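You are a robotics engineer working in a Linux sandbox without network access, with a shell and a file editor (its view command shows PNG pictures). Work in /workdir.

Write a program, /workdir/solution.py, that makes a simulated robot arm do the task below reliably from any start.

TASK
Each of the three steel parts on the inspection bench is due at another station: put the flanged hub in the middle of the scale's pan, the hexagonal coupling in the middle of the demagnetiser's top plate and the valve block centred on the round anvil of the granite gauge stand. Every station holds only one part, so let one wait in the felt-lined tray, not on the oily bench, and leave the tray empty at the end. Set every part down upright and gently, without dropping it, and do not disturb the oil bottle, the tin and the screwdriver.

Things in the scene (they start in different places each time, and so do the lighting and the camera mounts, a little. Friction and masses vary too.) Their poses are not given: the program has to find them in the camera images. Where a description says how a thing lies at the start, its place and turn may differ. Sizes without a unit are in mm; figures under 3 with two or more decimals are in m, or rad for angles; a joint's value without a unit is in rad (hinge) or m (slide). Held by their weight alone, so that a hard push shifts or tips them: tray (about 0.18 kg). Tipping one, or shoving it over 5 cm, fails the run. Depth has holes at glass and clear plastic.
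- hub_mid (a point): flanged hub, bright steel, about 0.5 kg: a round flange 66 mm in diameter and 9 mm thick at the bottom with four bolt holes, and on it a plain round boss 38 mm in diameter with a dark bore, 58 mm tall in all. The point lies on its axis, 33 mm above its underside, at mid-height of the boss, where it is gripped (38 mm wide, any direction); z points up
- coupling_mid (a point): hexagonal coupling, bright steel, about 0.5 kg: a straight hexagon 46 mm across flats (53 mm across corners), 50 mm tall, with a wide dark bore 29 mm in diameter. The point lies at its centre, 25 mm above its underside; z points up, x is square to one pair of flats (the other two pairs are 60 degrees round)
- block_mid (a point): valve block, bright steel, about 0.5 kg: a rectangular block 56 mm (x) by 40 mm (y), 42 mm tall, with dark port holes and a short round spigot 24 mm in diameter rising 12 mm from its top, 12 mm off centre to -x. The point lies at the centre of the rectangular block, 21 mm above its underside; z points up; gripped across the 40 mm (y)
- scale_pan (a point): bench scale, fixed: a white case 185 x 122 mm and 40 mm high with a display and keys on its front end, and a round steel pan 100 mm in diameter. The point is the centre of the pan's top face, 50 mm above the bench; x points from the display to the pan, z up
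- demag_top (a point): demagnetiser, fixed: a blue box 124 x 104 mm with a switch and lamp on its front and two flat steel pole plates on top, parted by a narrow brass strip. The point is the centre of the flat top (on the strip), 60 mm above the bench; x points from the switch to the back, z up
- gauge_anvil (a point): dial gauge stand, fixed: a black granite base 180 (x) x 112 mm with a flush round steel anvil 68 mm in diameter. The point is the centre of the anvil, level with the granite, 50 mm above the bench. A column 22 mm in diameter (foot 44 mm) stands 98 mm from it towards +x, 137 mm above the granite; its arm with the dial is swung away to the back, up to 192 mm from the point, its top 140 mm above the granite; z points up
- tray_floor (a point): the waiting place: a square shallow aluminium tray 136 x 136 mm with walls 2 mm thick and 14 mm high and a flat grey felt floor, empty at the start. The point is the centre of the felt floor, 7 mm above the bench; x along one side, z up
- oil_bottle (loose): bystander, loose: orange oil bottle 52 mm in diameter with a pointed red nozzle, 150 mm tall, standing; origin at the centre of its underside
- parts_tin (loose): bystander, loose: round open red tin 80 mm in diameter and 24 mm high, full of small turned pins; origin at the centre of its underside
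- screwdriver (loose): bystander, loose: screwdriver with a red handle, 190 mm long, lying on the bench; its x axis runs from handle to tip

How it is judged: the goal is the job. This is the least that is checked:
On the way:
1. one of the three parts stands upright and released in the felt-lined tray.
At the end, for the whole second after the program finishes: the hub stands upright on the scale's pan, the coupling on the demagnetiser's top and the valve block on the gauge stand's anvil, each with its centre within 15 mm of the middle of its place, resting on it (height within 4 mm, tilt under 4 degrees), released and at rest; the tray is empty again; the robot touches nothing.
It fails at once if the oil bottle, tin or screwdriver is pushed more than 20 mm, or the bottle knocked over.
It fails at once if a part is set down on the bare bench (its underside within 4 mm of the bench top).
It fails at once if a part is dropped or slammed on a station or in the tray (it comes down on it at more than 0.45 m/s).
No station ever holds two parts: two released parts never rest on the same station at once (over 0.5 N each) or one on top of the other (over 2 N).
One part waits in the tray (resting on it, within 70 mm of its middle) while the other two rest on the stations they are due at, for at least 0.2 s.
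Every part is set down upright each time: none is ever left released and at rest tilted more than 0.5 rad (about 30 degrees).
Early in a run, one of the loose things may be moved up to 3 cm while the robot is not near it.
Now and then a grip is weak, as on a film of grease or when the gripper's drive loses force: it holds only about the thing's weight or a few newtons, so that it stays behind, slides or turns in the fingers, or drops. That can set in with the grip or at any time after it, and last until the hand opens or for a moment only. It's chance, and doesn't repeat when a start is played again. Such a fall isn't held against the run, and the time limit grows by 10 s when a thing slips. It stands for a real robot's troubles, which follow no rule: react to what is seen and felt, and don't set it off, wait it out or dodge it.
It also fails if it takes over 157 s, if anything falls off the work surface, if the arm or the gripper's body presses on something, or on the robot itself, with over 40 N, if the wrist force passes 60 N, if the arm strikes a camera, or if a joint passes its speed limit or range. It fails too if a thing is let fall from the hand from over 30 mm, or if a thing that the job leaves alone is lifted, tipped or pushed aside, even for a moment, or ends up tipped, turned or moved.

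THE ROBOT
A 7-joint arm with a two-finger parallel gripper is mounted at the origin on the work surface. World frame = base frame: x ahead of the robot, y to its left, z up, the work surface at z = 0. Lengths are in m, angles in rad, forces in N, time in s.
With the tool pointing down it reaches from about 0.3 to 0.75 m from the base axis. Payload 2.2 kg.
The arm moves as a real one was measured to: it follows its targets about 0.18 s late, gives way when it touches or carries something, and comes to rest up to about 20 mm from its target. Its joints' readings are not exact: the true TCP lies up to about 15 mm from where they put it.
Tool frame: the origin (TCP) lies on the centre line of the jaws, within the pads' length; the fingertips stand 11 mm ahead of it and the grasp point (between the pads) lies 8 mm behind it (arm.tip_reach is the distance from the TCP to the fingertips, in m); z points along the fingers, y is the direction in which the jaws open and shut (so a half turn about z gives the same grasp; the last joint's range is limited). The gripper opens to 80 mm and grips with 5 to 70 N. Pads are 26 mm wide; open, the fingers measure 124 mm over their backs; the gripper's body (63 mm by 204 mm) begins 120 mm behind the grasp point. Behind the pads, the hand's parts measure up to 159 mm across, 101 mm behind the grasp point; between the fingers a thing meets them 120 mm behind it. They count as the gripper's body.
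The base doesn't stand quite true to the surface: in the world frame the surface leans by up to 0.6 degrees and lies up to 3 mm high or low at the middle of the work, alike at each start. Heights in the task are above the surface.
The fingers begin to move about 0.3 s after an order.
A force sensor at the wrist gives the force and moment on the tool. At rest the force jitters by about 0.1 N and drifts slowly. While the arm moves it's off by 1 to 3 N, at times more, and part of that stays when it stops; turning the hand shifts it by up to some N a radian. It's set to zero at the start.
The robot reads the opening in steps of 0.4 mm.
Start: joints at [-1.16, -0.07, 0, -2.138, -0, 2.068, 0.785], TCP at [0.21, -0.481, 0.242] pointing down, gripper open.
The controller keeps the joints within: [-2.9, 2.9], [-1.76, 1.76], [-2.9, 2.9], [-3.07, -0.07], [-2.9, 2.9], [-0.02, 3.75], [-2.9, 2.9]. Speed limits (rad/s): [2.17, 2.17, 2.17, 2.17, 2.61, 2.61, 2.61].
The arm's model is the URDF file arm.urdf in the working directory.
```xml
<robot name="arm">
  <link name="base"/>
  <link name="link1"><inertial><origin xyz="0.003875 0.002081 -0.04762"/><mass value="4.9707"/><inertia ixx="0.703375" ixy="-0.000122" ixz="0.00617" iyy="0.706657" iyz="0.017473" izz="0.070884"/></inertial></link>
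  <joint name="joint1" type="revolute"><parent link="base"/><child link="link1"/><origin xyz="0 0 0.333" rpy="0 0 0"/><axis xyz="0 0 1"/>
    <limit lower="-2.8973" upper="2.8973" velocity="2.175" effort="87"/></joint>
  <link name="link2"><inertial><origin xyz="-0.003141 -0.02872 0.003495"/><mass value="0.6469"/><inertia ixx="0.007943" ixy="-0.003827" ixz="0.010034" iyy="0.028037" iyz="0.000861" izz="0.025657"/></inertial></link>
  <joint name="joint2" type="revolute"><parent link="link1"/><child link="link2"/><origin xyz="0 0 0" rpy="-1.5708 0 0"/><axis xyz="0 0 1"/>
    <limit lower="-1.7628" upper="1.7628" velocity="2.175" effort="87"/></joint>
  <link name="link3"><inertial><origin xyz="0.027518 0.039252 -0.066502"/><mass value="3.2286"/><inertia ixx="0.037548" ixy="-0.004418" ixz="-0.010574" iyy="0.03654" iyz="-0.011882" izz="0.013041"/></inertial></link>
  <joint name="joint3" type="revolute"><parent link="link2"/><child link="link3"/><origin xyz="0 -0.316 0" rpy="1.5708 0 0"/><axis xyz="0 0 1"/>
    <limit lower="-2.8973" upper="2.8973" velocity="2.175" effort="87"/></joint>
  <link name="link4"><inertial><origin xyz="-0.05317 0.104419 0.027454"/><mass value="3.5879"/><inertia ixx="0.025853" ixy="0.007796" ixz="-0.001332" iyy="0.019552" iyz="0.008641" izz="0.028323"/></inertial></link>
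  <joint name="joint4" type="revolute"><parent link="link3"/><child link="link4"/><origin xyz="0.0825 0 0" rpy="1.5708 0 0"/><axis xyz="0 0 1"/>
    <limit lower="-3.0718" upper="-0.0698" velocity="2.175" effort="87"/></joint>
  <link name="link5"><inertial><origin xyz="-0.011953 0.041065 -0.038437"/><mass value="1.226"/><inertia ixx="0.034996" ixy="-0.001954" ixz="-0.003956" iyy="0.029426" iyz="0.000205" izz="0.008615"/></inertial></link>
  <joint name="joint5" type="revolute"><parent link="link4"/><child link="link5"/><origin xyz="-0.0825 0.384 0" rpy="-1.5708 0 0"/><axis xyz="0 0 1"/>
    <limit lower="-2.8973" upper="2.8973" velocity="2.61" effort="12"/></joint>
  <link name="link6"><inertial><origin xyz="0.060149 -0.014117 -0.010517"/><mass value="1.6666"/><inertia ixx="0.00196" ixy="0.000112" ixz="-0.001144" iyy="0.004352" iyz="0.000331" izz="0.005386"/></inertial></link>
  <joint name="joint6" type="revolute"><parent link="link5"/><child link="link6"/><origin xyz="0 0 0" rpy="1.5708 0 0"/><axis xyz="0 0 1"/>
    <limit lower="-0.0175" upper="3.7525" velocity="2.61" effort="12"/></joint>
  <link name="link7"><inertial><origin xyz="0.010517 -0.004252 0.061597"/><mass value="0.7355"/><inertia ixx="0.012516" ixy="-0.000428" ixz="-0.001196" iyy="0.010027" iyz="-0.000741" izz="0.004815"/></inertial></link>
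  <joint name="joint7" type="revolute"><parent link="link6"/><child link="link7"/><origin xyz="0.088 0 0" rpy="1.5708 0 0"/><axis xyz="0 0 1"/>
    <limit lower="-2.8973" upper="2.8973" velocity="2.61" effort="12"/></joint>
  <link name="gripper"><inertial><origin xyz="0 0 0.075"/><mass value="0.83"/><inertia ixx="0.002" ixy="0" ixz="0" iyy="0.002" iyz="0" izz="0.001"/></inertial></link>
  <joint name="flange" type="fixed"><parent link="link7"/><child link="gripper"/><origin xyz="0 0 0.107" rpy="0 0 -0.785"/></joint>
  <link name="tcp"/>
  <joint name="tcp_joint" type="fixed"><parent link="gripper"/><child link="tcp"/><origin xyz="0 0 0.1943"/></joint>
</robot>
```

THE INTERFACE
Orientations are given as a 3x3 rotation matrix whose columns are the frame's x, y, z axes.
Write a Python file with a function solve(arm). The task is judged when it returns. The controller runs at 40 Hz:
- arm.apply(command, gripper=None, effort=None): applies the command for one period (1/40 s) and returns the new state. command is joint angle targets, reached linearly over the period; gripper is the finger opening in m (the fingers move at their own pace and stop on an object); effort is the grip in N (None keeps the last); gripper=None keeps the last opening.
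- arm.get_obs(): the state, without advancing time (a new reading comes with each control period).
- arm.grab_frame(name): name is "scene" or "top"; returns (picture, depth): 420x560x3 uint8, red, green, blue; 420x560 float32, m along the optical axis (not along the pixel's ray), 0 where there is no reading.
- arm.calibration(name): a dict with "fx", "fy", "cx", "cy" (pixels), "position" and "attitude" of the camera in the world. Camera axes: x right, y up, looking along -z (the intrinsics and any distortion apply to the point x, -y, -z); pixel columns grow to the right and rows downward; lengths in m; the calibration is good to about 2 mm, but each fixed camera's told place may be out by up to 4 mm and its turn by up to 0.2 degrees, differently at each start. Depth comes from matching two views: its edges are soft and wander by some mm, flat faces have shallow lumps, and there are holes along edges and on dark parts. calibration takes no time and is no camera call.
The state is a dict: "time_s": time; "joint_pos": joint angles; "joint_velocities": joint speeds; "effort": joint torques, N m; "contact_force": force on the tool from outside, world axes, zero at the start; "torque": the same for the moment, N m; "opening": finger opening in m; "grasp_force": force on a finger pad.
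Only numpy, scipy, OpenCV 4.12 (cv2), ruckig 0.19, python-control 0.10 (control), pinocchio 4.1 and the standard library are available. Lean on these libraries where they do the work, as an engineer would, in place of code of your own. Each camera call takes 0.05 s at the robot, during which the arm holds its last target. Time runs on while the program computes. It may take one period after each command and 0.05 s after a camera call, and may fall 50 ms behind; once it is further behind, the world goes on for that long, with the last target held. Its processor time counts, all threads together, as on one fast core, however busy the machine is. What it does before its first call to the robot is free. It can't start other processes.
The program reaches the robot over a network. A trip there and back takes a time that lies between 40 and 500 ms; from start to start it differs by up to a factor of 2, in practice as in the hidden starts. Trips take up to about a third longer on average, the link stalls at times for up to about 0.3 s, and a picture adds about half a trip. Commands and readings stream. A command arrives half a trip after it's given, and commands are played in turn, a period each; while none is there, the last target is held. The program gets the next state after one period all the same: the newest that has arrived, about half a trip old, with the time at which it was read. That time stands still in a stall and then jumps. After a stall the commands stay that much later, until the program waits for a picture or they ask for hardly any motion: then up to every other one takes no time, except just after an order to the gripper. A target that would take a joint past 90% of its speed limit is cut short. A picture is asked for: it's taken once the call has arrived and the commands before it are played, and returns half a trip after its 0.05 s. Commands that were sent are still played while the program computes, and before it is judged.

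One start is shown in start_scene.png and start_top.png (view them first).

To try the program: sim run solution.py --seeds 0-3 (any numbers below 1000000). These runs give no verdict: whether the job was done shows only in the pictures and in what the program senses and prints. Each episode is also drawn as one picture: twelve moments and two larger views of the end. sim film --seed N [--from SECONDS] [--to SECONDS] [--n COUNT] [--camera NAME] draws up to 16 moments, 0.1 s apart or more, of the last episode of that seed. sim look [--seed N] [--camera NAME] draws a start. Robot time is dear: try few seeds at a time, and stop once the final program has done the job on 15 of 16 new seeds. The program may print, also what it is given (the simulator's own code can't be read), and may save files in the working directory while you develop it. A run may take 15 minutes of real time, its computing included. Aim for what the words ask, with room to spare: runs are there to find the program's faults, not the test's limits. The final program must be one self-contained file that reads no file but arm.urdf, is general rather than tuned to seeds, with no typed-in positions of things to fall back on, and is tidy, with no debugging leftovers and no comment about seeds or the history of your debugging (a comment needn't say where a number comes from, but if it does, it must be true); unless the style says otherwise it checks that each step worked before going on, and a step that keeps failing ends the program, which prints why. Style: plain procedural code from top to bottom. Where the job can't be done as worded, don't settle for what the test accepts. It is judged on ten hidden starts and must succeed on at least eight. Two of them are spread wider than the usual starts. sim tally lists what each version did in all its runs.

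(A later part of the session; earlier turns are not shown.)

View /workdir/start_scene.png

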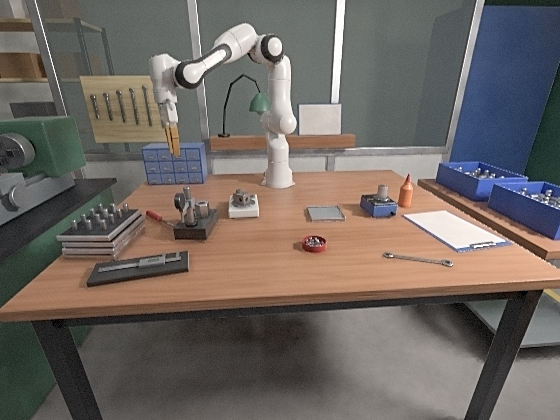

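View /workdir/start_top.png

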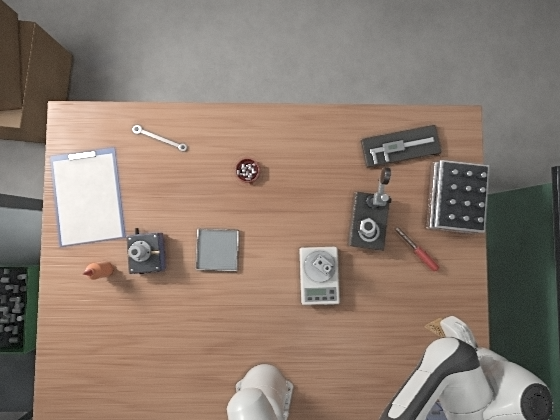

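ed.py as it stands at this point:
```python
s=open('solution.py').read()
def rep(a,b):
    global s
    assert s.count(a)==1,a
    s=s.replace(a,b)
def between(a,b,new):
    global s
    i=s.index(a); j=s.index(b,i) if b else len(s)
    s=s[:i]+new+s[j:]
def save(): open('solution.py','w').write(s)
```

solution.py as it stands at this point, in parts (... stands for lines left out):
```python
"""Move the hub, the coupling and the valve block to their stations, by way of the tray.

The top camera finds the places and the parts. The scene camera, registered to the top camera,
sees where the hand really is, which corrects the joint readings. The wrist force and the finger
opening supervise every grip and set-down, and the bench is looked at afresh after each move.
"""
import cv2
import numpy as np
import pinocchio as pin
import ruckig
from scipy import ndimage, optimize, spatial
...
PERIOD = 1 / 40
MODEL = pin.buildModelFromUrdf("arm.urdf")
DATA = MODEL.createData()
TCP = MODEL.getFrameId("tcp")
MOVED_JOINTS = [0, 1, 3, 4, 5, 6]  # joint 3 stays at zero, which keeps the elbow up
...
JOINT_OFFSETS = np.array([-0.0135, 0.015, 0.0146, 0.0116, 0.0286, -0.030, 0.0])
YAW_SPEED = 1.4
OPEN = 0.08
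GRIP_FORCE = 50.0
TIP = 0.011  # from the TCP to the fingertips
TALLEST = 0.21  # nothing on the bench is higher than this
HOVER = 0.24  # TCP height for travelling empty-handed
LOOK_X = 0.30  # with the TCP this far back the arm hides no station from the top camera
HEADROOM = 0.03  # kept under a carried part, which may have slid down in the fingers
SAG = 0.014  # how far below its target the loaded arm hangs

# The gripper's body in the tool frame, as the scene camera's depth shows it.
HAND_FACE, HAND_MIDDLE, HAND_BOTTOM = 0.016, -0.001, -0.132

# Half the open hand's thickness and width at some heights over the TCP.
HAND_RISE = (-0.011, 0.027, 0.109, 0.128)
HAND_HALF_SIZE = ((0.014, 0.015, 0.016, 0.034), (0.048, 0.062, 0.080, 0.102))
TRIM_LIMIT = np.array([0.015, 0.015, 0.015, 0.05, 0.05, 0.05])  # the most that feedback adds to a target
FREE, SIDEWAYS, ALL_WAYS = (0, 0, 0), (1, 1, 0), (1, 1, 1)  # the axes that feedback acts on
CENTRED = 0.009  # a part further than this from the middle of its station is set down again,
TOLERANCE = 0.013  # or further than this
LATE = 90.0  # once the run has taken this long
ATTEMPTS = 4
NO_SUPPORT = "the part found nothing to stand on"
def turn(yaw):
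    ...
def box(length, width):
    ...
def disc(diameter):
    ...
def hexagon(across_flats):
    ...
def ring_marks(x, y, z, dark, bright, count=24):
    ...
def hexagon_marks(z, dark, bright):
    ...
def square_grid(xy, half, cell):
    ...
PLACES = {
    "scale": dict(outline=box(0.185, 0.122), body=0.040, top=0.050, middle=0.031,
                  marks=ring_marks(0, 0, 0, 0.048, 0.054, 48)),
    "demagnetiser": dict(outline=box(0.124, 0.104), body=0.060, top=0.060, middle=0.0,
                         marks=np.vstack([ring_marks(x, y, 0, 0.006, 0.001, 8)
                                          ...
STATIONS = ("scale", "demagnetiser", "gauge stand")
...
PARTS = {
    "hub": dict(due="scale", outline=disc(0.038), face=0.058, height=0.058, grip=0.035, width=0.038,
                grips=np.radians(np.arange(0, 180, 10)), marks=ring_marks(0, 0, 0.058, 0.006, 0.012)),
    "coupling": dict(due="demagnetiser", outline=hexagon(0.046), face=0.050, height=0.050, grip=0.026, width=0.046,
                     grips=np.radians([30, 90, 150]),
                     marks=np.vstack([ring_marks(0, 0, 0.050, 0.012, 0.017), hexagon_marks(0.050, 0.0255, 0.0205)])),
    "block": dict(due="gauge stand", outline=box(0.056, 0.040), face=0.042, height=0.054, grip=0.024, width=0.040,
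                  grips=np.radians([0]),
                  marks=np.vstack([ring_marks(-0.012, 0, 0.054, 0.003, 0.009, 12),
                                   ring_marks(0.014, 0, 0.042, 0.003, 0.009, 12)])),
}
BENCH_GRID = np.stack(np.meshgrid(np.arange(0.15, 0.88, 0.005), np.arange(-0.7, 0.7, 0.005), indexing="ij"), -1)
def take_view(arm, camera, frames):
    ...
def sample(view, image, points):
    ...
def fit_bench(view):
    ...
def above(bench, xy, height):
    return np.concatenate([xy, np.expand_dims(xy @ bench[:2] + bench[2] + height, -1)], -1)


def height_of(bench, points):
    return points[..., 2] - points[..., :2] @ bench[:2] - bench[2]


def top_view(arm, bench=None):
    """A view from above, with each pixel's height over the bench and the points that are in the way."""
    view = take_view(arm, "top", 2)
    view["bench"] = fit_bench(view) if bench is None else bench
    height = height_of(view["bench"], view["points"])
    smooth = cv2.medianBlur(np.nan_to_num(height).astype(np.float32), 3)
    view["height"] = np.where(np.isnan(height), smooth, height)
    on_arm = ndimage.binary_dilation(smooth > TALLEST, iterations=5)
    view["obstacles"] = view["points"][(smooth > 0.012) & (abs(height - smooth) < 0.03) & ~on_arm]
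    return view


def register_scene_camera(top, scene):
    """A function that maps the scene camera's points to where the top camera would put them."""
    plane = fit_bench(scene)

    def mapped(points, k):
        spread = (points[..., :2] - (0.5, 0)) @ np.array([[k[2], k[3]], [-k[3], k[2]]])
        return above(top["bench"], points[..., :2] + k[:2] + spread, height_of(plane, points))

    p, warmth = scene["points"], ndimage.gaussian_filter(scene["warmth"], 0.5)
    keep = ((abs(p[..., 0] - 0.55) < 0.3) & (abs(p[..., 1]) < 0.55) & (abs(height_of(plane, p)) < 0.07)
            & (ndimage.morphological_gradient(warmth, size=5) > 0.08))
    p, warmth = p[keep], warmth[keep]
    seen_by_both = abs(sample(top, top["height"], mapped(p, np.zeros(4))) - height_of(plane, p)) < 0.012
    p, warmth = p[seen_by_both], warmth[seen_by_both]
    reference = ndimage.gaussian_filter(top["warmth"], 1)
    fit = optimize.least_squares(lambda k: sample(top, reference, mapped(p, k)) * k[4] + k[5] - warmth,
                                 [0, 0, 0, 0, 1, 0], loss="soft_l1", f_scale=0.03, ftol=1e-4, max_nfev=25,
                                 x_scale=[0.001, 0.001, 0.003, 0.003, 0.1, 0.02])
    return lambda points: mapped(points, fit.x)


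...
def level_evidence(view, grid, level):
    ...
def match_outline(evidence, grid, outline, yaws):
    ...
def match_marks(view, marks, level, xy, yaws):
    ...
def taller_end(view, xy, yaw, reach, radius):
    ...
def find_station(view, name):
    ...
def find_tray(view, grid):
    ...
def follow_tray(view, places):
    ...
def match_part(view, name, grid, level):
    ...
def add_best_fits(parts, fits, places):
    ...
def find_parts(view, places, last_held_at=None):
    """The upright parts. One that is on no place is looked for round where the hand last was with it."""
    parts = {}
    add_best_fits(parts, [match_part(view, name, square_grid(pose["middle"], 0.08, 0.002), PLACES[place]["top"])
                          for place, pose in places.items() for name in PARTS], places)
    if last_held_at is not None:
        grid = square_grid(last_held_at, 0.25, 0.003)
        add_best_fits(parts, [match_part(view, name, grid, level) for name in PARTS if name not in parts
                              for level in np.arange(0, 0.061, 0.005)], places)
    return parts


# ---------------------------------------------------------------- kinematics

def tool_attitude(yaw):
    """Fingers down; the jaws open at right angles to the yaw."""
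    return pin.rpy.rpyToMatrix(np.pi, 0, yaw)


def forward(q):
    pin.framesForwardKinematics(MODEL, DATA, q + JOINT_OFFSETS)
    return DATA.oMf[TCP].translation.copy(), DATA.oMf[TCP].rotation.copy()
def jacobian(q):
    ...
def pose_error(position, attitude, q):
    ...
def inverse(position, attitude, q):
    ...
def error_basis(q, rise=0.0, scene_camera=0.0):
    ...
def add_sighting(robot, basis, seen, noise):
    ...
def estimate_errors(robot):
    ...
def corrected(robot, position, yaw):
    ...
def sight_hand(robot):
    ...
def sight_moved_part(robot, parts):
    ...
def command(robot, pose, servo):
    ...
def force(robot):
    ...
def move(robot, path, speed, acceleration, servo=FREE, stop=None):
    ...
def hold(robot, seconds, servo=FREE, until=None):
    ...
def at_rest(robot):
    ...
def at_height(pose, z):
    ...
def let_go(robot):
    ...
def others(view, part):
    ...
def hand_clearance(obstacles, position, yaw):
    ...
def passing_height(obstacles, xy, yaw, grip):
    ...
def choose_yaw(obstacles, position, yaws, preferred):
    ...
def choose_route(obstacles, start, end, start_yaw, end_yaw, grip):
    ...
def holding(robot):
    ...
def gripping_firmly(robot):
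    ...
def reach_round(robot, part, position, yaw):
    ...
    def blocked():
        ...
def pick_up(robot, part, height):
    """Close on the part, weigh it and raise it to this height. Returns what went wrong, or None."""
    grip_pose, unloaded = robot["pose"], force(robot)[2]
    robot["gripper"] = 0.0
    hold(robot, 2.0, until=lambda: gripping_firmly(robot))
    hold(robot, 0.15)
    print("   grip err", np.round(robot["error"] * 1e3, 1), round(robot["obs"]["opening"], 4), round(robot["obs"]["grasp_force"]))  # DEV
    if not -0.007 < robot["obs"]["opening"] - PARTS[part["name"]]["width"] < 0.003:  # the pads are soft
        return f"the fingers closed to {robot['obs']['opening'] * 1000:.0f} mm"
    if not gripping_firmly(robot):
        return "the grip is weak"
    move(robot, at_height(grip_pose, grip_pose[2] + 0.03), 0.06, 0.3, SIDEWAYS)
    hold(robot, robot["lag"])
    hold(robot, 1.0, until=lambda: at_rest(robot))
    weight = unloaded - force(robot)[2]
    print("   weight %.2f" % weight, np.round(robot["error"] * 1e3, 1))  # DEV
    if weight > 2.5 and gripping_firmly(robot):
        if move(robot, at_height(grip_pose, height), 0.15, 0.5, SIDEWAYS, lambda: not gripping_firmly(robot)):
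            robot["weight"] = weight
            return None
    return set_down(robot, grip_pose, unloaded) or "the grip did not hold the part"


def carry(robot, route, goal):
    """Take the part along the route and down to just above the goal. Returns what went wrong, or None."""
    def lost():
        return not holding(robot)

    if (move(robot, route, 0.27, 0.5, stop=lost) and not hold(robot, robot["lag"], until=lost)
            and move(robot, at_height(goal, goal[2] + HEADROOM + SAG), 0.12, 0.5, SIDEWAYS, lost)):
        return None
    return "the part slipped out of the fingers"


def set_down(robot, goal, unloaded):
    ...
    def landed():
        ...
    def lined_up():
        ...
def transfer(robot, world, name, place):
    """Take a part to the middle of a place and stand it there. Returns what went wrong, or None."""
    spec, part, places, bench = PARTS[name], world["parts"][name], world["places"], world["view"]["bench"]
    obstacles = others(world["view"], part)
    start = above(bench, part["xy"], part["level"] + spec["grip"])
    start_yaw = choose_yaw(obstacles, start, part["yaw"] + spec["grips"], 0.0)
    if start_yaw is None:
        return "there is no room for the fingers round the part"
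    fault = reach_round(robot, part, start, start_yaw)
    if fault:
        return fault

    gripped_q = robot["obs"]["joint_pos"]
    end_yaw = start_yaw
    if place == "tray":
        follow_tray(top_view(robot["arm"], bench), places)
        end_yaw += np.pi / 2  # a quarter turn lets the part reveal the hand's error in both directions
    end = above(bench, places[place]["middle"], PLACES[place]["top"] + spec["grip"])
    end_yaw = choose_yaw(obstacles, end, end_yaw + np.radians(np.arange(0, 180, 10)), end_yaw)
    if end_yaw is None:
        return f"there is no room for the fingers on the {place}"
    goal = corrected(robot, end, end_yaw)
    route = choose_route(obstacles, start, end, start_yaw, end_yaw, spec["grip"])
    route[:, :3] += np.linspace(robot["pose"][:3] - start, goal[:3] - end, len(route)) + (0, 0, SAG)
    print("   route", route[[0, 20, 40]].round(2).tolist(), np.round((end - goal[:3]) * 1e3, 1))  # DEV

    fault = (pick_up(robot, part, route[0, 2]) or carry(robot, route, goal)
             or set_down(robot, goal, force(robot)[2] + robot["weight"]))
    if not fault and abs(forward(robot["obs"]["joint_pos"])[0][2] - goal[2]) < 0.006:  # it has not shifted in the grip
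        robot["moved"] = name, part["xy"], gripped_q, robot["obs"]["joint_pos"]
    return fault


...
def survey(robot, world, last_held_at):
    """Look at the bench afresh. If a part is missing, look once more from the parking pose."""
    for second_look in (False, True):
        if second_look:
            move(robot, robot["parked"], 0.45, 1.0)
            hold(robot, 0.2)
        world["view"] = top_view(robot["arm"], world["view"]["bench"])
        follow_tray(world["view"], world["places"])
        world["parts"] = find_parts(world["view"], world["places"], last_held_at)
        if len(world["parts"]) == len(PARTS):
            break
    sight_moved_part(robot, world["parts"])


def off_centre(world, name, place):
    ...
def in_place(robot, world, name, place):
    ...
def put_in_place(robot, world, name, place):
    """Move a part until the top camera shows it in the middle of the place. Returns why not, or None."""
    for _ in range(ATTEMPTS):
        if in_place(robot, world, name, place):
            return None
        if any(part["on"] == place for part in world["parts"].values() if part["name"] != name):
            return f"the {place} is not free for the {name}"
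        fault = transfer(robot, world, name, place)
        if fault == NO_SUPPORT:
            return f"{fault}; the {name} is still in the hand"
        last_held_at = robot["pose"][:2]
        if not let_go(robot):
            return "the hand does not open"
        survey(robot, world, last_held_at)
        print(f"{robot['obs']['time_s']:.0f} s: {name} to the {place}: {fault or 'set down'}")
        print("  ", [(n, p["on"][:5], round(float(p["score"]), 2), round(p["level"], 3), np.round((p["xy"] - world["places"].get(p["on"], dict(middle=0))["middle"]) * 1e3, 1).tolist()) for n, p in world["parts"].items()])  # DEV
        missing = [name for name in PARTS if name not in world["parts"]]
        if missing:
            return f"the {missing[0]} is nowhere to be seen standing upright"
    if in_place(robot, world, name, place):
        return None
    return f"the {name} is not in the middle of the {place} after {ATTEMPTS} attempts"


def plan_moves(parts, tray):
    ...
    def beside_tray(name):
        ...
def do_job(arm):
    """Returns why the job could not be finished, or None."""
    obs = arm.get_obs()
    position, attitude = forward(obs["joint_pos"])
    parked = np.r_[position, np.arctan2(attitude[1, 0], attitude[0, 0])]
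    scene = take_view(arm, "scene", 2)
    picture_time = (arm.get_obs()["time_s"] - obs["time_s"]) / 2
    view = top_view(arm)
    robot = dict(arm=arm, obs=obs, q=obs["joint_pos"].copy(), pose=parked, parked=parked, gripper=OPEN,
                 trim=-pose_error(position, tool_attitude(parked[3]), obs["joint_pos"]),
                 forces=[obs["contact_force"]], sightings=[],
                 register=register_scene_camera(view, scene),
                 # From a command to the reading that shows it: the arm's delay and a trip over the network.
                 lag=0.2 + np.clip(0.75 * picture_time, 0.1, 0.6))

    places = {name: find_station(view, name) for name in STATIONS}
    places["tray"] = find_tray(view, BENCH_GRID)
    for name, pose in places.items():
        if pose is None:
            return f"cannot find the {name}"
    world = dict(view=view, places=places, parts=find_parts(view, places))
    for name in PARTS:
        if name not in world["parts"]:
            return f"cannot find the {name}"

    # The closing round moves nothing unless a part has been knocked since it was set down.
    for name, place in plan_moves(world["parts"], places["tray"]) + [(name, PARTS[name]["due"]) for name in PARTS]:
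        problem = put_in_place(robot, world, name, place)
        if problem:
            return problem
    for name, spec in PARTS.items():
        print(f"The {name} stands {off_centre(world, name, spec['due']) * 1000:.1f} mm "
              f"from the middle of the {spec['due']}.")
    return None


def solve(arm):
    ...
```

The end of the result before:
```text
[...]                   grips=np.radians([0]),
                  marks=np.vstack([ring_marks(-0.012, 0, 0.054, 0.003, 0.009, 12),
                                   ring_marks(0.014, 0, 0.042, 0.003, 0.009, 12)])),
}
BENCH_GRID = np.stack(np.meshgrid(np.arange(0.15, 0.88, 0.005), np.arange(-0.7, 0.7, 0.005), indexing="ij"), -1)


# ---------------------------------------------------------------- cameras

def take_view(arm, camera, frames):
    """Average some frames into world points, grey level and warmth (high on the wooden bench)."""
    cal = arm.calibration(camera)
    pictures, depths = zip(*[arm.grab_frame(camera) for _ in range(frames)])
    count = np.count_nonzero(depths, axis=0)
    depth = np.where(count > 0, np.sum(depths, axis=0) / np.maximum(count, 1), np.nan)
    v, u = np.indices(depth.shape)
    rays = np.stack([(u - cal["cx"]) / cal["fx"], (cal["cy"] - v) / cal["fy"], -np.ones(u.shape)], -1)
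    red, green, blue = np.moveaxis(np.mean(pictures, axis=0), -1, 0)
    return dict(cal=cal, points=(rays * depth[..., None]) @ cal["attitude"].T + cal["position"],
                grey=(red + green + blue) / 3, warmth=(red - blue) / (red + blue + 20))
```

```bash
cd /workdir; python - <<'E'
from ed import *
import ed
rep('''        add_best_fits(parts, [match_part(view, name, grid, level) for name in PARTS if name not in parts
                              for level in np.arange(0, 0.061, 0.005)], places)
''','''        fits = [match_part(view, name, grid, level) for name in PARTS if name not in parts
                for level in np.arange(0, 0.061, 0.005)]
        # A toppled part or a corner of the scale can look a little like an upright part.
        add_best_fits(parts, [fit for fit in fits if fit and fit["score"] > 1.3], places)
''')
rep("HEADROOM = 0.03 ","HEADROOM = 0.036 ")
rep("goal[2] + HEADROOM + SAG), 0.12","goal[2] + HEADROOM + SAG), 0.12")
rep("weight > 2.5","weight > 2.0")
rep('''            robot["weight"] = weight
''','''            robot.update(weight=weight, unloaded=unloaded)
''')
rep('''set_down(robot, goal, force(robot)[2] + robot["weight"]))''','''set_down(robot, goal, max(robot["unloaded"], force(robot)[2] + robot["weight"])))''')
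between("def top_view","def register_scene",'''def top_view(arm, earlier=None):
    """A view from above, with each pixel's height over the bench and the points that are in the way.
    What the arm hides is filled in from the earlier view."""
    view = take_view(arm, "top", 2)
    view["bench"] = earlier["bench"] if earlier else fit_bench(view)
    height = height_of(view["bench"], view["points"])
    smooth = cv2.medianBlur(np.nan_to_num(height).astype(np.float32), 3)
    view["height"] = np.where(np.isnan(height), smooth, height)
    on_arm = ndimage.binary_dilation(smooth > TALLEST, iterations=5)
    view["obstacles"] = view["points"][(smooth > 0.012) & (abs(height - smooth) < 0.03) & ~on_arm]
    if earlier:
        hidden = sample(view, on_arm.astype(float), earlier["obstacles"]) > 0.5
        view["obstacles"] = np.vstack([view["obstacles"], earlier["obstacles"][hidden]])
    return view


''')
rep('top_view(robot["arm"], bench), places)','top_view(robot["arm"], world["view"]), places)')
rep('top_view(robot["arm"], world["view"]["bench"])','top_view(robot["arm"], world["view"])')
rep('''    places = {name: find_station(view, name) for name in STATIONS}
    places["tray"] = find_tray(view, BENCH_GRID)
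    for name, pose in places.items():
        if pose is None:
            return f"cannot find the {name}"
    world = dict(view=view, places=places, parts=find_parts(view, places))
    for name in PARTS:
        if name not in world["parts"]:
            return f"cannot find the {name}"
''','''    world, missing = find_everything(view)
    if missing:  # the parked arm may be hiding it
        move(robot, [LOOK_X, 0, HOVER + 0.02, 0], 0.45, 1.0)
        hold(robot, 0.2)
        world, missing = find_everything(top_view(arm, view))
    if missing:
        return f"cannot find the {missing[0]}"
''')
rep('plan_moves(world["parts"], places["tray"])','plan_moves(world["parts"], world["places"]["tray"])')
rep('''    for name, place in plan_moves(world["parts"], world["places"]["tray"]) + [(name, PARTS[name]["due"]) for name in PARTS]:''','''    moves = plan_moves(world["parts"], world["places"]["tray"])
    for name, place in moves + [(name, spec["due"]) for name, spec in PARTS.items()]:''')
rep('''    return parts

''','''    return parts


def find_everything(view):
    """The view with the places and the parts in it, and the names of those that were not found."""
    places = {name: find_station(view, name) for name in STATIONS}
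    places["tray"] = find_tray(view, BENCH_GRID)
    places = {name: pose for name, pose in places.items() if pose}
    parts = find_parts(view, places)
    missing = [name for name in (*PLACES, *PARTS) if name not in places and name not in parts]
    return dict(view=view, places=places, parts=parts), missing

''')
rep('''        print(f"{robot['obs']['time_s']:.0f} s: {name} to the {place}: {fault or 'set down'}")
''','')
rep('''            return f"the {missing[0]} is nowhere to be seen standing upright"
''','''            return f"the {missing[0]} is nowhere to be seen standing upright" + (f" ({fault})" if fault else "")
        outcome = fault or f"set down {off_centre(world, name, place) * 1000:.0f} mm from the middle"
        print(f"{robot['obs']['time_s']:.0f} s, {name} to the {place}: {outcome}")
''')
rep('''    return f"the {name} is not in the middle of the {place} after {ATTEMPTS} attempts"''','''    return f"{ATTEMPTS} attempts did not get the {name} to the middle of the {place} (the last: {outcome})"''')
rep('''The top camera finds the places and the parts. The scene camera, registered to the top camera,
sees where the hand really is, which corrects the joint readings. The wrist force and the finger
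opening supervise every grip and set-down, and the bench is looked at afresh after each move.''','''The top camera finds the places and the parts. The error between that camera and the arm is estimated
as the job goes on, from the hand as the scene camera sees it and from where each part ends up.
The wrist force and the fingers supervise every grip and set-down, and after each move the bench is
looked at afresh and the move is repeated if the part is not where it should be.''')
ed.s=''.join(l for l in ed.s.splitlines(True) if '# DEV' not in l)
save()
E
sed -n '130,800p' solution.py; awk 'length>120' solution.py; python -m pyflakes solution.py
```

```text


def sample(view, image, points):
    """The image's values where the world points appear in the view."""
    cal = view["cal"]
    p = (points - cal["position"]) @ cal["attitude"]
    pixels = [cal["cy"] + cal["fy"] * p[..., 1] / p[..., 2], cal["cx"] - cal["fx"] * p[..., 0] / p[..., 2]]
    return ndimage.map_coordinates(image, pixels, order=1, cval=np.nan)


def fit_bench(view):
    """The bench top as (a, b, c) in z = a x + b y + c."""
    p = view["points"][::2, ::2].reshape(-1, 3)
    p = p[(p[:, 0] > 0.15) & (p[:, 0] < 0.8) & (abs(p[:, 1]) < 0.5) & (abs(p[:, 2]) < 0.03)]
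    basis = np.c_[p[:, :2], np.ones(len(p))]
    plane = np.array([0, 0, np.median(p[:, 2])])
    for band in (0.012, 0.006, 0.005):
        near = abs(basis @ plane - p[:, 2]) < band
        plane = np.linalg.lstsq(basis[near], p[near, 2], rcond=None)[0]
    return plane


def above(bench, xy, height):
    return np.concatenate([xy, np.expand_dims(xy @ bench[:2] + bench[2] + height, -1)], -1)


def height_of(bench, points):
    return points[..., 2] - points[..., :2] @ bench[:2] - bench[2]


def top_view(arm, earlier=None):
    """A view from above, with each pixel's height over the bench and the points that are in the way.
    What the arm hides is filled in from the earlier view."""
    view = take_view(arm, "top", 2)
    view["bench"] = earlier["bench"] if earlier else fit_bench(view)
    height = height_of(view["bench"], view["points"])
    smooth = cv2.medianBlur(np.nan_to_num(height).astype(np.float32), 3)
    view["height"] = np.where(np.isnan(height), smooth, height)
    on_arm = ndimage.binary_dilation(smooth > TALLEST, iterations=5)
    view["obstacles"] = view["points"][(smooth > 0.012) & (abs(height - smooth) < 0.03) & ~on_arm]
    if earlier:
        hidden = sample(view, on_arm.astype(float), earlier["obstacles"]) > 0.5
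        view["obstacles"] = np.vstack([view["obstacles"], earlier["obstacles"][hidden]])
    return view


def register_scene_camera(top, scene):
    """A function that maps the scene camera's points to where the top camera would put them."""
    plane = fit_bench(scene)

    def mapped(points, k):
        spread = (points[..., :2] - (0.5, 0)) @ np.array([[k[2], k[3]], [-k[3], k[2]]])
        return above(top["bench"], points[..., :2] + k[:2] + spread, height_of(plane, points))

    p, warmth = scene["points"], ndimage.gaussian_filter(scene["warmth"], 0.5)
    keep = ((abs(p[..., 0] - 0.55) < 0.3) & (abs(p[..., 1]) < 0.55) & (abs(height_of(plane, p)) < 0.07)
            & (ndimage.morphological_gradient(warmth, size=5) > 0.08))
    p, warmth = p[keep], warmth[keep]
    seen_by_both = abs(sample(top, top["height"], mapped(p, np.zeros(4))) - height_of(plane, p)) < 0.012
    p, warmth = p[seen_by_both], warmth[seen_by_both]
    reference = ndimage.gaussian_filter(top["warmth"], 1)
    fit = optimize.least_squares(lambda k: sample(top, reference, mapped(p, k)) * k[4] + k[5] - warmth,
                                 [0, 0, 0, 0, 1, 0], loss="soft_l1", f_scale=0.03, ftol=1e-4, max_nfev=25,
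                                 x_scale=[0.001, 0.001, 0.003, 0.003, 0.1, 0.02])
    return lambda points: mapped(points, fit.x)


# ---------------------------------------------------------------- finding things

def level_evidence(view, grid, level):
    """+1 where a face lies at this level, -1 where the camera sees past it, 0 where it is hidden."""
    excess = sample(view, view["height"], above(view["bench"], grid, level)) - level
    match = np.exp(-0.5 * (excess / 0.005) ** 2)
    return np.nan_to_num(np.where(excess < 0, 2 * match - 1, match))


def match_outline(evidence, grid, outline, yaws):
    """Score, centre and yaw of the best fit of an outline with the evidence inside it and none round it."""
    cell = grid[1, 0, 0] - grid[0, 0, 0]
    offsets = square_grid(0, round(0.125 / cell) * cell, cell)
    fits = []
    for yaw in yaws:
        distance = outline(offsets @ turn(yaw))
        inner, whole = distance < 0, distance < 0.0101
        rim = whole & ~inner
        kernel = (inner / inner.sum() - rim / rim.sum())[np.ix_(whole.any(1), whole.any(0))] / 2
        score = cv2.filter2D(np.float32(evidence), -1, np.float32(kernel), borderType=cv2.BORDER_CONSTANT)
        peak = np.unravel_index(score.argmax(), score.shape)
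        fits.append((score[peak], grid[peak], yaw))
    return max(fits, key=lambda fit: fit[0])


def match_marks(view, marks, level, xy, yaws):
    """Refine a pose on the picture, whose edges are sharper than the depth's: score, centre and yaw."""
    for half, cell in ((0.010, 0.002), (0.002, 0.0005)):
        centres = square_grid(xy, half, cell).reshape(-1, 2)
        turned = np.array([marks[..., :2] @ turn(yaw).T for yaw in yaws])
        points = above(view["bench"], centres[:, None, None, None] + turned, level + marks[..., 2])
        grey = sample(view, view["grey"], points) + 10
        score = np.nan_to_num(np.tanh(2 * np.log(grey[..., 1] / grey[..., 0]))).mean(-1)
        i, j = np.unravel_index(score.argmax(), score.shape)
        xy, yaw = centres[i], yaws[j]
        yaws = yaw + np.radians(np.arange(-4, 5))
    return score[i, j], xy, yaw


def taller_end(view, xy, yaw, reach, radius):
    """The yaw, or its opposite, that points from xy to the taller of the two spots at +-reach."""
    tops = []
    for side in (1, -1):
        spot = xy + side * reach * turn(yaw)[:, 0]
        near = view["obstacles"][np.linalg.norm(view["obstacles"][:, :2] - spot, axis=1) < radius]
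        tops.append(np.percentile(near[:, 2], 85) if len(near) else 0.0)
    return yaw if tops[0] > tops[1] else yaw + np.pi


def find_station(view, name):
    spec = PLACES[name]
    evidence = level_evidence(view, BENCH_GRID, spec["body"])
    score, centre, yaw = match_outline(evidence, BENCH_GRID, spec["outline"], np.radians(np.arange(-90, 90, 7.5)))
    if score < 0.5:
        return None
    if name == "scale":  # towards the pan
        yaw = taller_end(view, centre, yaw, 0.05, 0.035)
    if name == "gauge stand":  # towards the column
        yaw = taller_end(view, centre, yaw, 0.07, 0.02)
    middle = centre + spec["middle"] * turn(yaw)[:, 0]
    _, middle, _ = match_marks(view, spec["marks"], spec["top"], middle, yaw + np.radians([0, -4, 4]))
    return dict(centre=centre, yaw=yaw, middle=middle)


def find_tray(view, grid):
    """The tray is a low square that is grey where the bench is not."""
    spec = PLACES["tray"]
    points = above(view["bench"], grid, spec["body"])
    height, warmth, grey = (sample(view, view[image], points) for image in ("height", "warmth", "grey"))
    on_bench = abs(view["height"]) < 0.004
    not_wood = (warmth < np.median(view["warmth"][on_bench]) / 2) & (height > 0.001)
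    not_paper = grey < 1.45 * np.median(view["grey"][on_bench])
    fits = [match_outline(np.where(felt, 1.0, -1.0) * (height < 0.025), grid, spec["outline"],
                          np.radians(np.arange(-45, 45, 7.5))) for felt in (not_wood & not_paper, not_wood)]
    score, centre, yaw = max(fits, key=lambda fit: fit[0])
    return dict(centre=centre, yaw=yaw, middle=centre) if score > 0.5 else None


def follow_tray(view, places):
    """The tray is loose: update its pose, if enough of it is in sight."""
    places["tray"] = find_tray(view, square_grid(places["tray"]["centre"], 0.128, 0.004)) or places["tray"]


def match_part(view, name, grid, level):
    """The best fit of a part standing upright at this level: None unless depth and picture both show it."""
    spec = PARTS[name]
    evidence = level_evidence(view, grid, level + spec["face"])
    yaws = np.radians(np.arange(0, 180, 10)) if name == "block" else [0.0]
    shape_score, xy, yaw = match_outline(evidence, grid, spec["outline"], yaws)
    if shape_score < 0.35:
        return None
    if name == "block":  # its x axis points away from the spigot
        yaws = taller_end(view, xy, yaw, 0.014, 0.009) + np.pi + np.radians(np.arange(-15, 16, 5))
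    if name == "coupling":
        yaws = np.radians(np.arange(0, 60, 6))
    marks_score, xy, yaw = match_marks(view, spec["marks"], level, xy, yaws)
    if marks_score < 0.5 or shape_score + marks_score < 1.1:
        return None
    return dict(name=name, xy=xy, yaw=yaw, level=level, score=shape_score + marks_score)


def add_best_fits(parts, fits, places):
    """Accept fits from the best down, one for each part and each spot, and note what they stand on."""
    for fit in sorted(filter(None, fits), key=lambda fit: -fit["score"]):
        if fit["name"] not in parts and all(np.linalg.norm(fit["xy"] - p["xy"]) > 0.03 for p in parts.values()):
            under = [place for place, pose in places.items()
                     if PLACES[place]["outline"]((fit["xy"] - pose["centre"]) @ turn(pose["yaw"])) < 0]
            parts[fit["name"]] = dict(fit, on=under[0] if under else "bench")


def find_parts(view, places, last_held_at=None):
    """The upright parts. One that is on no place is looked for round where the hand last was with it."""
    parts = {}
    add_best_fits(parts, [match_part(view, name, square_grid(pose["middle"], 0.08, 0.002), PLACES[place]["top"])
                          for place, pose in places.items() for name in PARTS], places)
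    if last_held_at is not None:
        grid = square_grid(last_held_at, 0.25, 0.003)
        fits = [match_part(view, name, grid, level) for name in PARTS if name not in parts
                for level in np.arange(0, 0.061, 0.005)]
        # A toppled part or a corner of the scale can look a little like an upright part.
        add_best_fits(parts, [fit for fit in fits if fit and fit["score"] > 1.3], places)
    return parts


def find_everything(view):
    """The view with the places and the parts in it, and the names of those that were not found."""
    places = {name: find_station(view, name) for name in STATIONS}
    places["tray"] = find_tray(view, BENCH_GRID)
    places = {name: pose for name, pose in places.items() if pose}
    parts = find_parts(view, places)
    missing = [name for name in (*PLACES, *PARTS) if name not in places and name not in parts]
    return dict(view=view, places=places, parts=parts), missing


# ---------------------------------------------------------------- kinematics

def tool_attitude(yaw):
    """Fingers down; the jaws open at right angles to the yaw."""
    return pin.rpy.rpyToMatrix(np.pi, 0, yaw)


def forward(q):
    pin.framesForwardKinematics(MODEL, DATA, q + JOINT_OFFSETS)
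    return DATA.oMf[TCP].translation.copy(), DATA.oMf[TCP].rotation.copy()


def jacobian(q):
    return pin.computeFrameJacobian(MODEL, DATA, q + JOINT_OFFSETS, TCP, pin.LOCAL_WORLD_ALIGNED)


def pose_error(position, attitude, q):
    p, r = forward(q)
    return np.r_[position - p, pin.log3(attitude @ r.T)]


def inverse(position, attitude, q):
    q = q.copy()
    for _ in range(40):
        error = pose_error(position, attitude, q)
        if abs(error).max() < 1e-5:
            break
        j = jacobian(q)[:, MOVED_JOINTS]
        change = np.linalg.solve(j.T @ j + 1e-5 * np.eye(6), j.T @ error)
        q[MOVED_JOINTS] += change * min(1, 0.3 / abs(change).max())
    return q


# ---------------------------------------------------------------- hand-eye correction

def error_basis(q, rise=0.0, scene_camera=0.0):
    """How the point this far up the hand seems to shift with each unknown error, scaled by its likely size:
    what is left of the joint offsets, the top camera's place and the scene camera's registration."""
    j = jacobian(q)
    at_point = j[:3] + np.cross(j[3:].T, (0, 0, rise)).T
    return np.c_[0.003 * at_point, 0.004 * np.eye(3), 0.003 * scene_camera * np.eye(3)]


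def add_sighting(robot, basis, seen, noise):
    robot["sightings"].append((basis / np.reshape(noise, (-1, 1)), seen / noise))


def estimate_errors(robot):
    basis, seen = (np.concatenate(column) for column in zip(*robot["sightings"]))
    return np.linalg.solve(basis.T @ basis + np.eye(basis.shape[1]), basis.T @ seen)


def corrected(robot, position, yaw):
    """The pose (x, y, z, yaw) to command for the TCP to be where the top camera sees this position."""
    q = inverse(position, tool_attitude(yaw), robot["q"])
    return np.r_[position - error_basis(q) @ estimate_errors(robot), yaw]


def sight_hand(robot):
    """Measure the gripper's body, which faces the scene camera, against the joint readings."""
    view = take_view(robot["arm"], "scene", 1)
    q = robot["arm"].get_obs()["joint_pos"]
    position, attitude = forward(q)
    x, y, z = ((robot["register"](view["points"].reshape(-1, 3)) - position) @ attitude).T
    band = (abs(x - HAND_FACE) < 0.03) & (abs(y) < 0.13) & (abs(z - HAND_BOTTOM + 0.03) < 0.014)
    if band.sum() < 150:
        return False
    face = np.median(x[band & (abs(y) < 0.07)])
    on_face = abs(x - face) < 0.012
    middle = np.percentile(y[band & on_face], [10, 30, 70, 90]).mean()
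    between_fingers = on_face & (abs(y - middle) < 0.032) & (abs(z - HAND_BOTTOM) < 0.035)
    if between_fingers.sum() < 20:
        return False
    # The points spread evenly from the window's top down to the body's edge.
    bottom = np.percentile(z[between_fingers] - HAND_BOTTOM + 0.035, [50, 60, 70, 80]).mean() / 0.65 - 0.035
    error = attitude @ (face - HAND_FACE, middle - HAND_MIDDLE, bottom)
    if np.linalg.norm(error) > 0.03:
        return False
    add_sighting(robot, error_basis(q, 0.03 - HAND_BOTTOM, 1.0), error, np.array([0.002, 0.003, 0.004]))
    return True


def sight_moved_part(robot, parts):
    """The jaws centre a part between them and keep its place along the pads, so where it was found
    and where it was left show where the hand really was."""
    name, found_at, gripped_q, released_q = robot.pop("moved", (None,) * 4)
    if name not in parts:
        return
    (start, start_attitude), (end, end_attitude) = forward(gripped_q), forward(released_q)
    start_pads, end_axes = start_attitude[:2, 0], end_attitude[:2, :2].T
    basis = end_axes @ error_basis(released_q)[:2]
    seen = end_axes @ (parts[name]["xy"] - end[:2])
    basis[0] -= start_pads @ error_basis(gripped_q)[:2]
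    seen[0] -= start_pads @ (found_at - start[:2])
    if np.linalg.norm(seen - basis @ estimate_errors(robot)) < 0.02:
        add_sighting(robot, basis, seen, np.full(2, 0.0012))


# ---------------------------------------------------------------- motion

def command(robot, pose, servo):
    """Send one period's target. Along the servo axes, the error that friction leaves is integrated away."""
    attitude = tool_attitude(pose[3])
    trim = robot["trim"]
    robot["q"] = inverse(pose[:3] + trim[:3], pin.exp3(trim[3:]) @ attitude, robot["q"])
    obs = robot["arm"].apply(robot["q"], gripper=robot["gripper"], effort=GRIP_FORCE)
    fresh = obs["time_s"] > robot["obs"]["time_s"]
    robot.update(obs=obs, pose=np.array(pose), error=pose_error(pose[:3], attitude, obs["joint_pos"]))
    if fresh:
        robot["forces"] = robot["forces"][-4:] + [obs["contact_force"]]
< truncated lines 312-346 >
...True
    return False


def at_rest(robot):
    velocity = jacobian(robot["obs"]["joint_pos"]) @ robot["obs"]["joint_velocities"]
    return np.linalg.norm(velocity[:3]) < 0.012 and np.linalg.norm(velocity[3:]) < 0.06


def at_height(pose, z):
    return np.r_[pose[:2], z, pose[3]]


def let_go(robot):
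    """Open the hand, rise clear of everything and step back out of the top camera's way."""
    robot["gripper"] = OPEN
    if not hold(robot, 3.0, until=lambda: robot["obs"]["opening"] > OPEN - 0.006):
        return False
    move(robot, at_height(robot["pose"], max(robot["pose"][2], HOVER)), 0.25, 0.8, SIDEWAYS)
    y = 0.6 * robot["pose"][1]
    move(robot, [LOOK_X, y, HOVER + 0.02, np.arctan2(y, LOOK_X) / 2], 0.45, 1.0)
    hold(robot, 0.2)
    return True


# ---------------------------------------------------------------- keeping clear

def others(view, part):
    """The obstacle points that belong neither to this part nor to the fringe the depth draws behind its edges."""
    points, camera = view["obstacles"], view["cal"]["position"]
    top = above(view["bench"], part["xy"], part["level"] + PARTS[part["name"]]["face"])
    level_with_top = camera + (points - camera) * ((top[2] - camera[2]) / (points[:, 2:] - camera[2]))
    distance = np.minimum(*[np.linalg.norm((p - top)[:, :2], axis=1) for p in (points, level_with_top)])
    return points[(distance > 0.043) | (points[:, 2] > top[2] + 0.025)]


def hand_clearance(obstacles, position, yaw):
    """The sideways gap between the obstacles and the open hand as it comes down to this position."""
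    rise = obstacles[:, 2] - position[2]
    near = (rise > 0) & (np.linalg.norm(obstacles[:, :2] - position[:2], axis=1) < 0.17)
    half_size = np.stack([np.interp(rise[near] + 0.015, HAND_RISE, half) for half in HAND_HALF_SIZE], -1)
    return (abs((obstacles[near, :2] - position[:2]) @ turn(yaw)) - half_size).max(1).min(initial=1.0)


def passing_height(obstacles, xy, yaw, grip):
    """The TCP height at which the hand, or the part in it, would skim the obstacles round xy."""
    local = abs((obstacles[:, :2] - xy) @ turn(yaw))
    rise = np.maximum(*[np.interp(d - 0.012, half, HAND_RISE, right=1.0) for d, half in zip(local.T, HAND_HALF_SIZE)])
    rise[np.linalg.norm(local, axis=1) < 0.05] = -grip
    return (obstacles[:, 2] - rise).max(initial=0.0)


def choose_yaw(obstacles, position, yaws, preferred):
    """Of these yaws and their opposites, the one nearest the preferred that leaves the hand room."""
    azimuth = np.arctan2(position[1], position[0])
    yaws = azimuth + (yaws - azimuth + np.pi / 2) % np.pi - np.pi / 2
    gaps = np.array([hand_clearance(obstacles, position, yaw) for yaw in yaws])
    best = np.argmax(np.minimum(gaps, 0.05) - 0.006 * abs(np.sin(yaws - preferred)))
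    return yaws[best] if gaps[best] > -0.005 else None


def choose_route(obstacles, start, end, start_yaw, end_yaw, grip):
    """Level poses from above start to above end, bowed towards the robot where that lets the part
    travel lower and over fewer things."""
    s = np.linspace(0, 1, 41)[:, None]
    yaws = np.linspace(start_yaw, end_yaw, len(s))
    inward = -(start + end)[:2] / np.linalg.norm((start + end)[:2])
    tree = spatial.cKDTree(obstacles[:, :2])
    routes = []
    for bow in np.arange(0, 0.21, 0.04):
        path = start[:2] + s * (end - start)[:2] + 4 * s * (1 - s) * bow * inward
        if bow > 0 and (np.linalg.norm(path, axis=1).min() < 0.33 or bow > np.linalg.norm(end - start) / 2):
            break
        height = HEADROOM + max(start[2], end[2], *[
            passing_height(obstacles[tree.query_ball_point(xy, 0.125)], xy, yaw, grip) for xy, yaw in zip(path, yaws)])
        steps = np.linalg.norm(np.diff(path, axis=0), axis=1)
        over_things = steps[tree.query(path[1:])[0] < 0.035].sum()
        routes.append((height + 0.15 * steps.sum() + 0.3 * over_things, np.c_[path, np.full(len(s), height), yaws]))
    return min(routes, key=lambda route: route[0])[1]


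# ---------------------------------------------------------------- handling

def holding(robot):
    return robot["obs"]["opening"] > 0.015


def gripping_firmly(robot):
    return robot["obs"]["grasp_force"] > 0.8 * GRIP_FORCE


def reach_round(robot, part, position, yaw):
    """Bring the open fingers down round the part. Returns what went wrong, or None."""
    spec = PARTS[part["name"]]
    to_camera = robot["arm"].calibration("scene")["position"] - position
    move(robot, np.r_[position[:2], HOVER, np.arctan2(to_camera[1], to_camera[0])], 0.45, 1.0)
    hold(robot, 0.4)
    if not (sight_hand(robot) or sight_hand(robot) or robot["sightings"]):
        return "the scene camera does not show the hand"
    goal = corrected(robot, position, yaw)
    move(robot, at_height(goal, HOVER - 0.005), 0.25, 0.8)
    move(robot, at_height(goal, goal[2] - spec["grip"] + spec["height"] + TIP + 0.018), 0.2, 0.6, SIDEWAYS)
    hold(robot, 2.0, SIDEWAYS, until=lambda: np.linalg.norm(robot["error"][:2]) < 0.002 and at_rest(robot))
    if np.linalg.norm(robot["error"][:2]) > 0.007:
        return "the arm does not reach the part"
    free = force(robot)

    def blocked():
        return np.linalg.norm(force(robot) - free) > 6

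    if not move(robot, goal, 0.05, 0.3, SIDEWAYS, blocked) or hold(robot, robot["lag"], SIDEWAYS, blocked):
        return "the fingers met something on the way down"
    hold(robot, 0.6, ALL_WAYS, until=lambda: abs(robot["error"][2]) < 0.003 or blocked())
    return None


def pick_up(robot, part, height):
    """Close on the part, weigh it and raise it to this height. Returns what went wrong, or None."""
    grip_pose, unloaded = robot["pose"], force(robot)[2]
    robot["gripper"] = 0.0
    hold(robot, 2.0, until=lambda: gripping_firmly(robot))
    hold(robot, 0.15)
    if not -0.007 < robot["obs"]["opening"] - PARTS[part["name"]]["width"] < 0.003:  # the pads are soft
        return f"the fingers closed to {robot['obs']['opening'] * 1000:.0f} mm"
    if not gripping_firmly(robot):
        return "the grip is weak"
    move(robot, at_height(grip_pose, grip_pose[2] + 0.03), 0.06, 0.3, SIDEWAYS)
    hold(robot, robot["lag"])
    hold(robot, 1.0, until=lambda: at_rest(robot))
    weight = unloaded - force(robot)[2]
    if weight > 2.0 and gripping_firmly(robot):
        if move(robot, at_height(grip_pose, height), 0.15, 0.5, SIDEWAYS, lambda: not gripping_firmly(robot)):
            robot.update(weight=weight, unloaded=unloaded)
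            return None
    return set_down(robot, grip_pose, unloaded) or "the grip did not hold the part"


def carry(robot, route, goal):
    """Take the part along the route and down to just above the goal. Returns what went wrong, or None."""
    def lost():
        return not holding(robot)

    if (move(robot, route, 0.27, 0.5, stop=lost) and not hold(robot, robot["lag"], until=lost)
            and move(robot, at_height(goal, goal[2] + HEADROOM + SAG), 0.12, 0.5, SIDEWAYS, lost)):
        return None
    return "the part slipped out of the fingers"


def set_down(robot, goal, unloaded):
    """Lower the part until the hand presses it lightly on its place. Returns what went wrong, or None."""
    def landed():
        return force(robot)[2] > unloaded + 0.8 or not holding(robot)

    def lined_up():
        return np.linalg.norm(robot["error"][:2]) < 0.002 or landed()

    if not landed() and move(robot, at_height(goal, goal[2] + SAG + 0.002), 0.03, 0.3, SIDEWAYS, landed):
        if not hold(robot, robot["lag"], SIDEWAYS, landed):
            hold(robot, 1.2, SIDEWAYS, lined_up)
    hold(robot, 0.1)
    # The trim that the load called for is backed out as the load comes off.
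    lowest = goal - np.r_[1.5 * robot["trim"][:2], 0.03, 0]
    while not landed():
        if robot["pose"][2] < lowest[2] + 0.001:
            return NO_SUPPORT
        move(robot, lowest, 0.018, 0.3, stop=landed)
        hold(robot, 0.15)
    if not holding(robot):
        return "the part slipped out of the fingers"
    # Take the pressure off, or the hand would spring down on to the part as the fingers open.
    move(robot, at_height(robot["pose"], forward(robot["obs"]["joint_pos"])[0][2] + 0.006), 0.08, 1.0)
    return None


def transfer(robot, world, name, place):
    """Take a part to the middle of a place and stand it there. Returns what went wrong, or None."""
    spec, part, places, bench = PARTS[name], world["parts"][name], world["places"], world["view"]["bench"]
    obstacles = others(world["view"], part)
    start = above(bench, part["xy"], part["level"] + spec["grip"])
    start_yaw = choose_yaw(obstacles, start, part["yaw"] + spec["grips"], 0.0)
    if start_yaw is None:
        return "there is no room for the fingers round the part"
    fault = reach_round(robot, part, start, start_yaw)
    if fault:
        return fault

    gripped_q = robot["obs"]["joint_pos"]
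    end_yaw = start_yaw
    if place == "tray":
        follow_tray(top_view(robot["arm"], world["view"]), places)
        end_yaw += np.pi / 2  # a quarter turn lets the part reveal the hand's error in both directions
    end = above(bench, places[place]["middle"], PLACES[place]["top"] + spec["grip"])
    end_yaw = choose_yaw(obstacles, end, end_yaw + np.radians(np.arange(0, 180, 10)), end_yaw)
    if end_yaw is None:
        return f"there is no room for the fingers on the {place}"
    goal = corrected(robot, end, end_yaw)
    route = choose_route(obstacles, start, end, start_yaw, end_yaw, spec["grip"])
    route[:, :3] += np.linspace(robot["pose"][:3] - start, goal[:3] - end, len(route)) + (0, 0, SAG)

    fault = (pick_up(robot, part, route[0, 2]) or carry(robot, route, goal)
             or set_down(robot, goal, max(robot["unloaded"], force(robot)[2] + robot["weight"])))
    if not fault and abs(forward(robot["obs"]["joint_pos"])[0][2] - goal[2]) < 0.006:  # it has not shifted in the grip
        robot["moved"] = name, part["xy"], gripped_q, robot["obs"]["joint_pos"]
    return fault


# ---------------------------------------------------------------- the job

def survey(robot, world, last_held_at):
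    """Look at the bench afresh. If a part is missing, look once more from the parking pose."""
    for second_look in (False, True):
        if second_look:
            move(robot, robot["parked"], 0.45, 1.0)
            hold(robot, 0.2)
        world["view"] = top_view(robot["arm"], world["view"])
        follow_tray(world["view"], world["places"])
        world["parts"] = find_parts(world["view"], world["places"], last_held_at)
        if len(world["parts"]) == len(PARTS):
            break
    sight_moved_part(robot, world["parts"])


def off_centre(world, name, place):
    return np.linalg.norm(world["parts"][name]["xy"] - world["places"][place]["middle"])


def in_place(robot, world, name, place):
    if place == "tray":
        allowed = 0.04
    else:
        allowed = CENTRED if robot["obs"]["time_s"] < LATE else TOLERANCE
    part = world["parts"][name]
    return (part["on"] == place and abs(part["level"] - PLACES[place]["top"]) < 0.006
            and off_centre(world, name, place) <= allowed)


def put_in_place(robot, world, name, place):
    """Move a part until the top camera shows it in the middle of the place. Returns why not, or None."""
    for _ in range(ATTEMPTS):
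        if in_place(robot, world, name, place):
            return None
        if any(part["on"] == place for part in world["parts"].values() if part["name"] != name):
            return f"the {place} is not free for the {name}"
        fault = transfer(robot, world, name, place)
        if fault == NO_SUPPORT:
            return f"{fault}; the {name} is still in the hand"
        last_held_at = robot["pose"][:2]
        if not let_go(robot):
            return "the hand does not open"
        survey(robot, world, last_held_at)
        missing = [name for name in PARTS if name not in world["parts"]]
        if missing:
            return f"the {missing[0]} is nowhere to be seen standing upright" + (f" ({fault})" if fault else "")
        outcome = fault or f"set down {off_centre(world, name, place) * 1000:.0f} mm from the middle"
        print(f"{robot['obs']['time_s']:.0f} s, {name} to the {place}: {outcome}")
    if in_place(robot, world, name, place):
        return None
    return f"{ATTEMPTS} attempts did not get the {name} to the middle of the {place} (the last: {outcome})"


def plan_moves(parts, tray):
    """Each part goes to its station once that is free. When none is free, one waits in the tray:
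    by preference one that the arm can reach without hiding the tray from the top camera."""
    def beside_tray(name):
        return abs(np.arctan2(*parts[name]["xy"][::-1]) - np.arctan2(*tray["middle"][::-1])) < 0.45

    on = {name: parts[name]["on"] for name in PARTS}
    moves = []
    while astray := [name for name in PARTS if on[name] != PARTS[name]["due"]]:
        ready = [name for name in astray if PARTS[name]["due"] not in on.values()]
        name, place = (ready[0], PARTS[ready[0]]["due"]) if ready else (min(astray, key=beside_tray), "tray")
        moves.append((name, place))
        on[name] = place
    return moves


def do_job(arm):
    """Returns why the job could not be finished, or None."""
    obs = arm.get_obs()
    position, attitude = forward(obs["joint_pos"])
    parked = np.r_[position, np.arctan2(attitude[1, 0], attitude[0, 0])]
    scene = take_view(arm, "scene", 2)
    picture_time = (arm.get_obs()["time_s"] - obs["time_s"]) / 2
    view = top_view(arm)
    robot = dict(arm=arm, obs=obs, q=obs["joint_pos"].copy(), pose=parked, parked=parked, gripper=OPEN,
                 trim=-pose_error(position, tool_attitude(parked[3]), obs["joint_pos"]),
                 forces=[obs["contact_force"]], sightings=[],
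                 register=register_scene_camera(view, scene),
                 # From a command to the reading that shows it: the arm's delay and a trip over the network.
                 lag=0.2 + np.clip(0.75 * picture_time, 0.1, 0.6))

    world, missing = find_everything(view)
    if missing:  # the parked arm may be hiding it
        move(robot, [LOOK_X, 0, HOVER + 0.02, 0], 0.45, 1.0)
        hold(robot, 0.2)
        world, missing = find_everything(top_view(arm, view))
    if missing:
        return f"cannot find the {missing[0]}"

    # The closing round moves nothing unless a part has been knocked since it was set down.
    moves = plan_moves(world["parts"], world["places"]["tray"])
    for name, place in moves + [(name, spec["due"]) for name, spec in PARTS.items()]:
        problem = put_in_place(robot, world, name, place)
        if problem:
            return problem
    for name, spec in PARTS.items():
        print(f"The {name} stands {off_centre(world, name, spec['due']) * 1000:.1f} mm "
              f"from the middle of the {spec['due']}.")
    return None


def solve(arm):
    problem = do_job(arm)
    print(f"Stopped: {problem}." if problem else "Done.")
```

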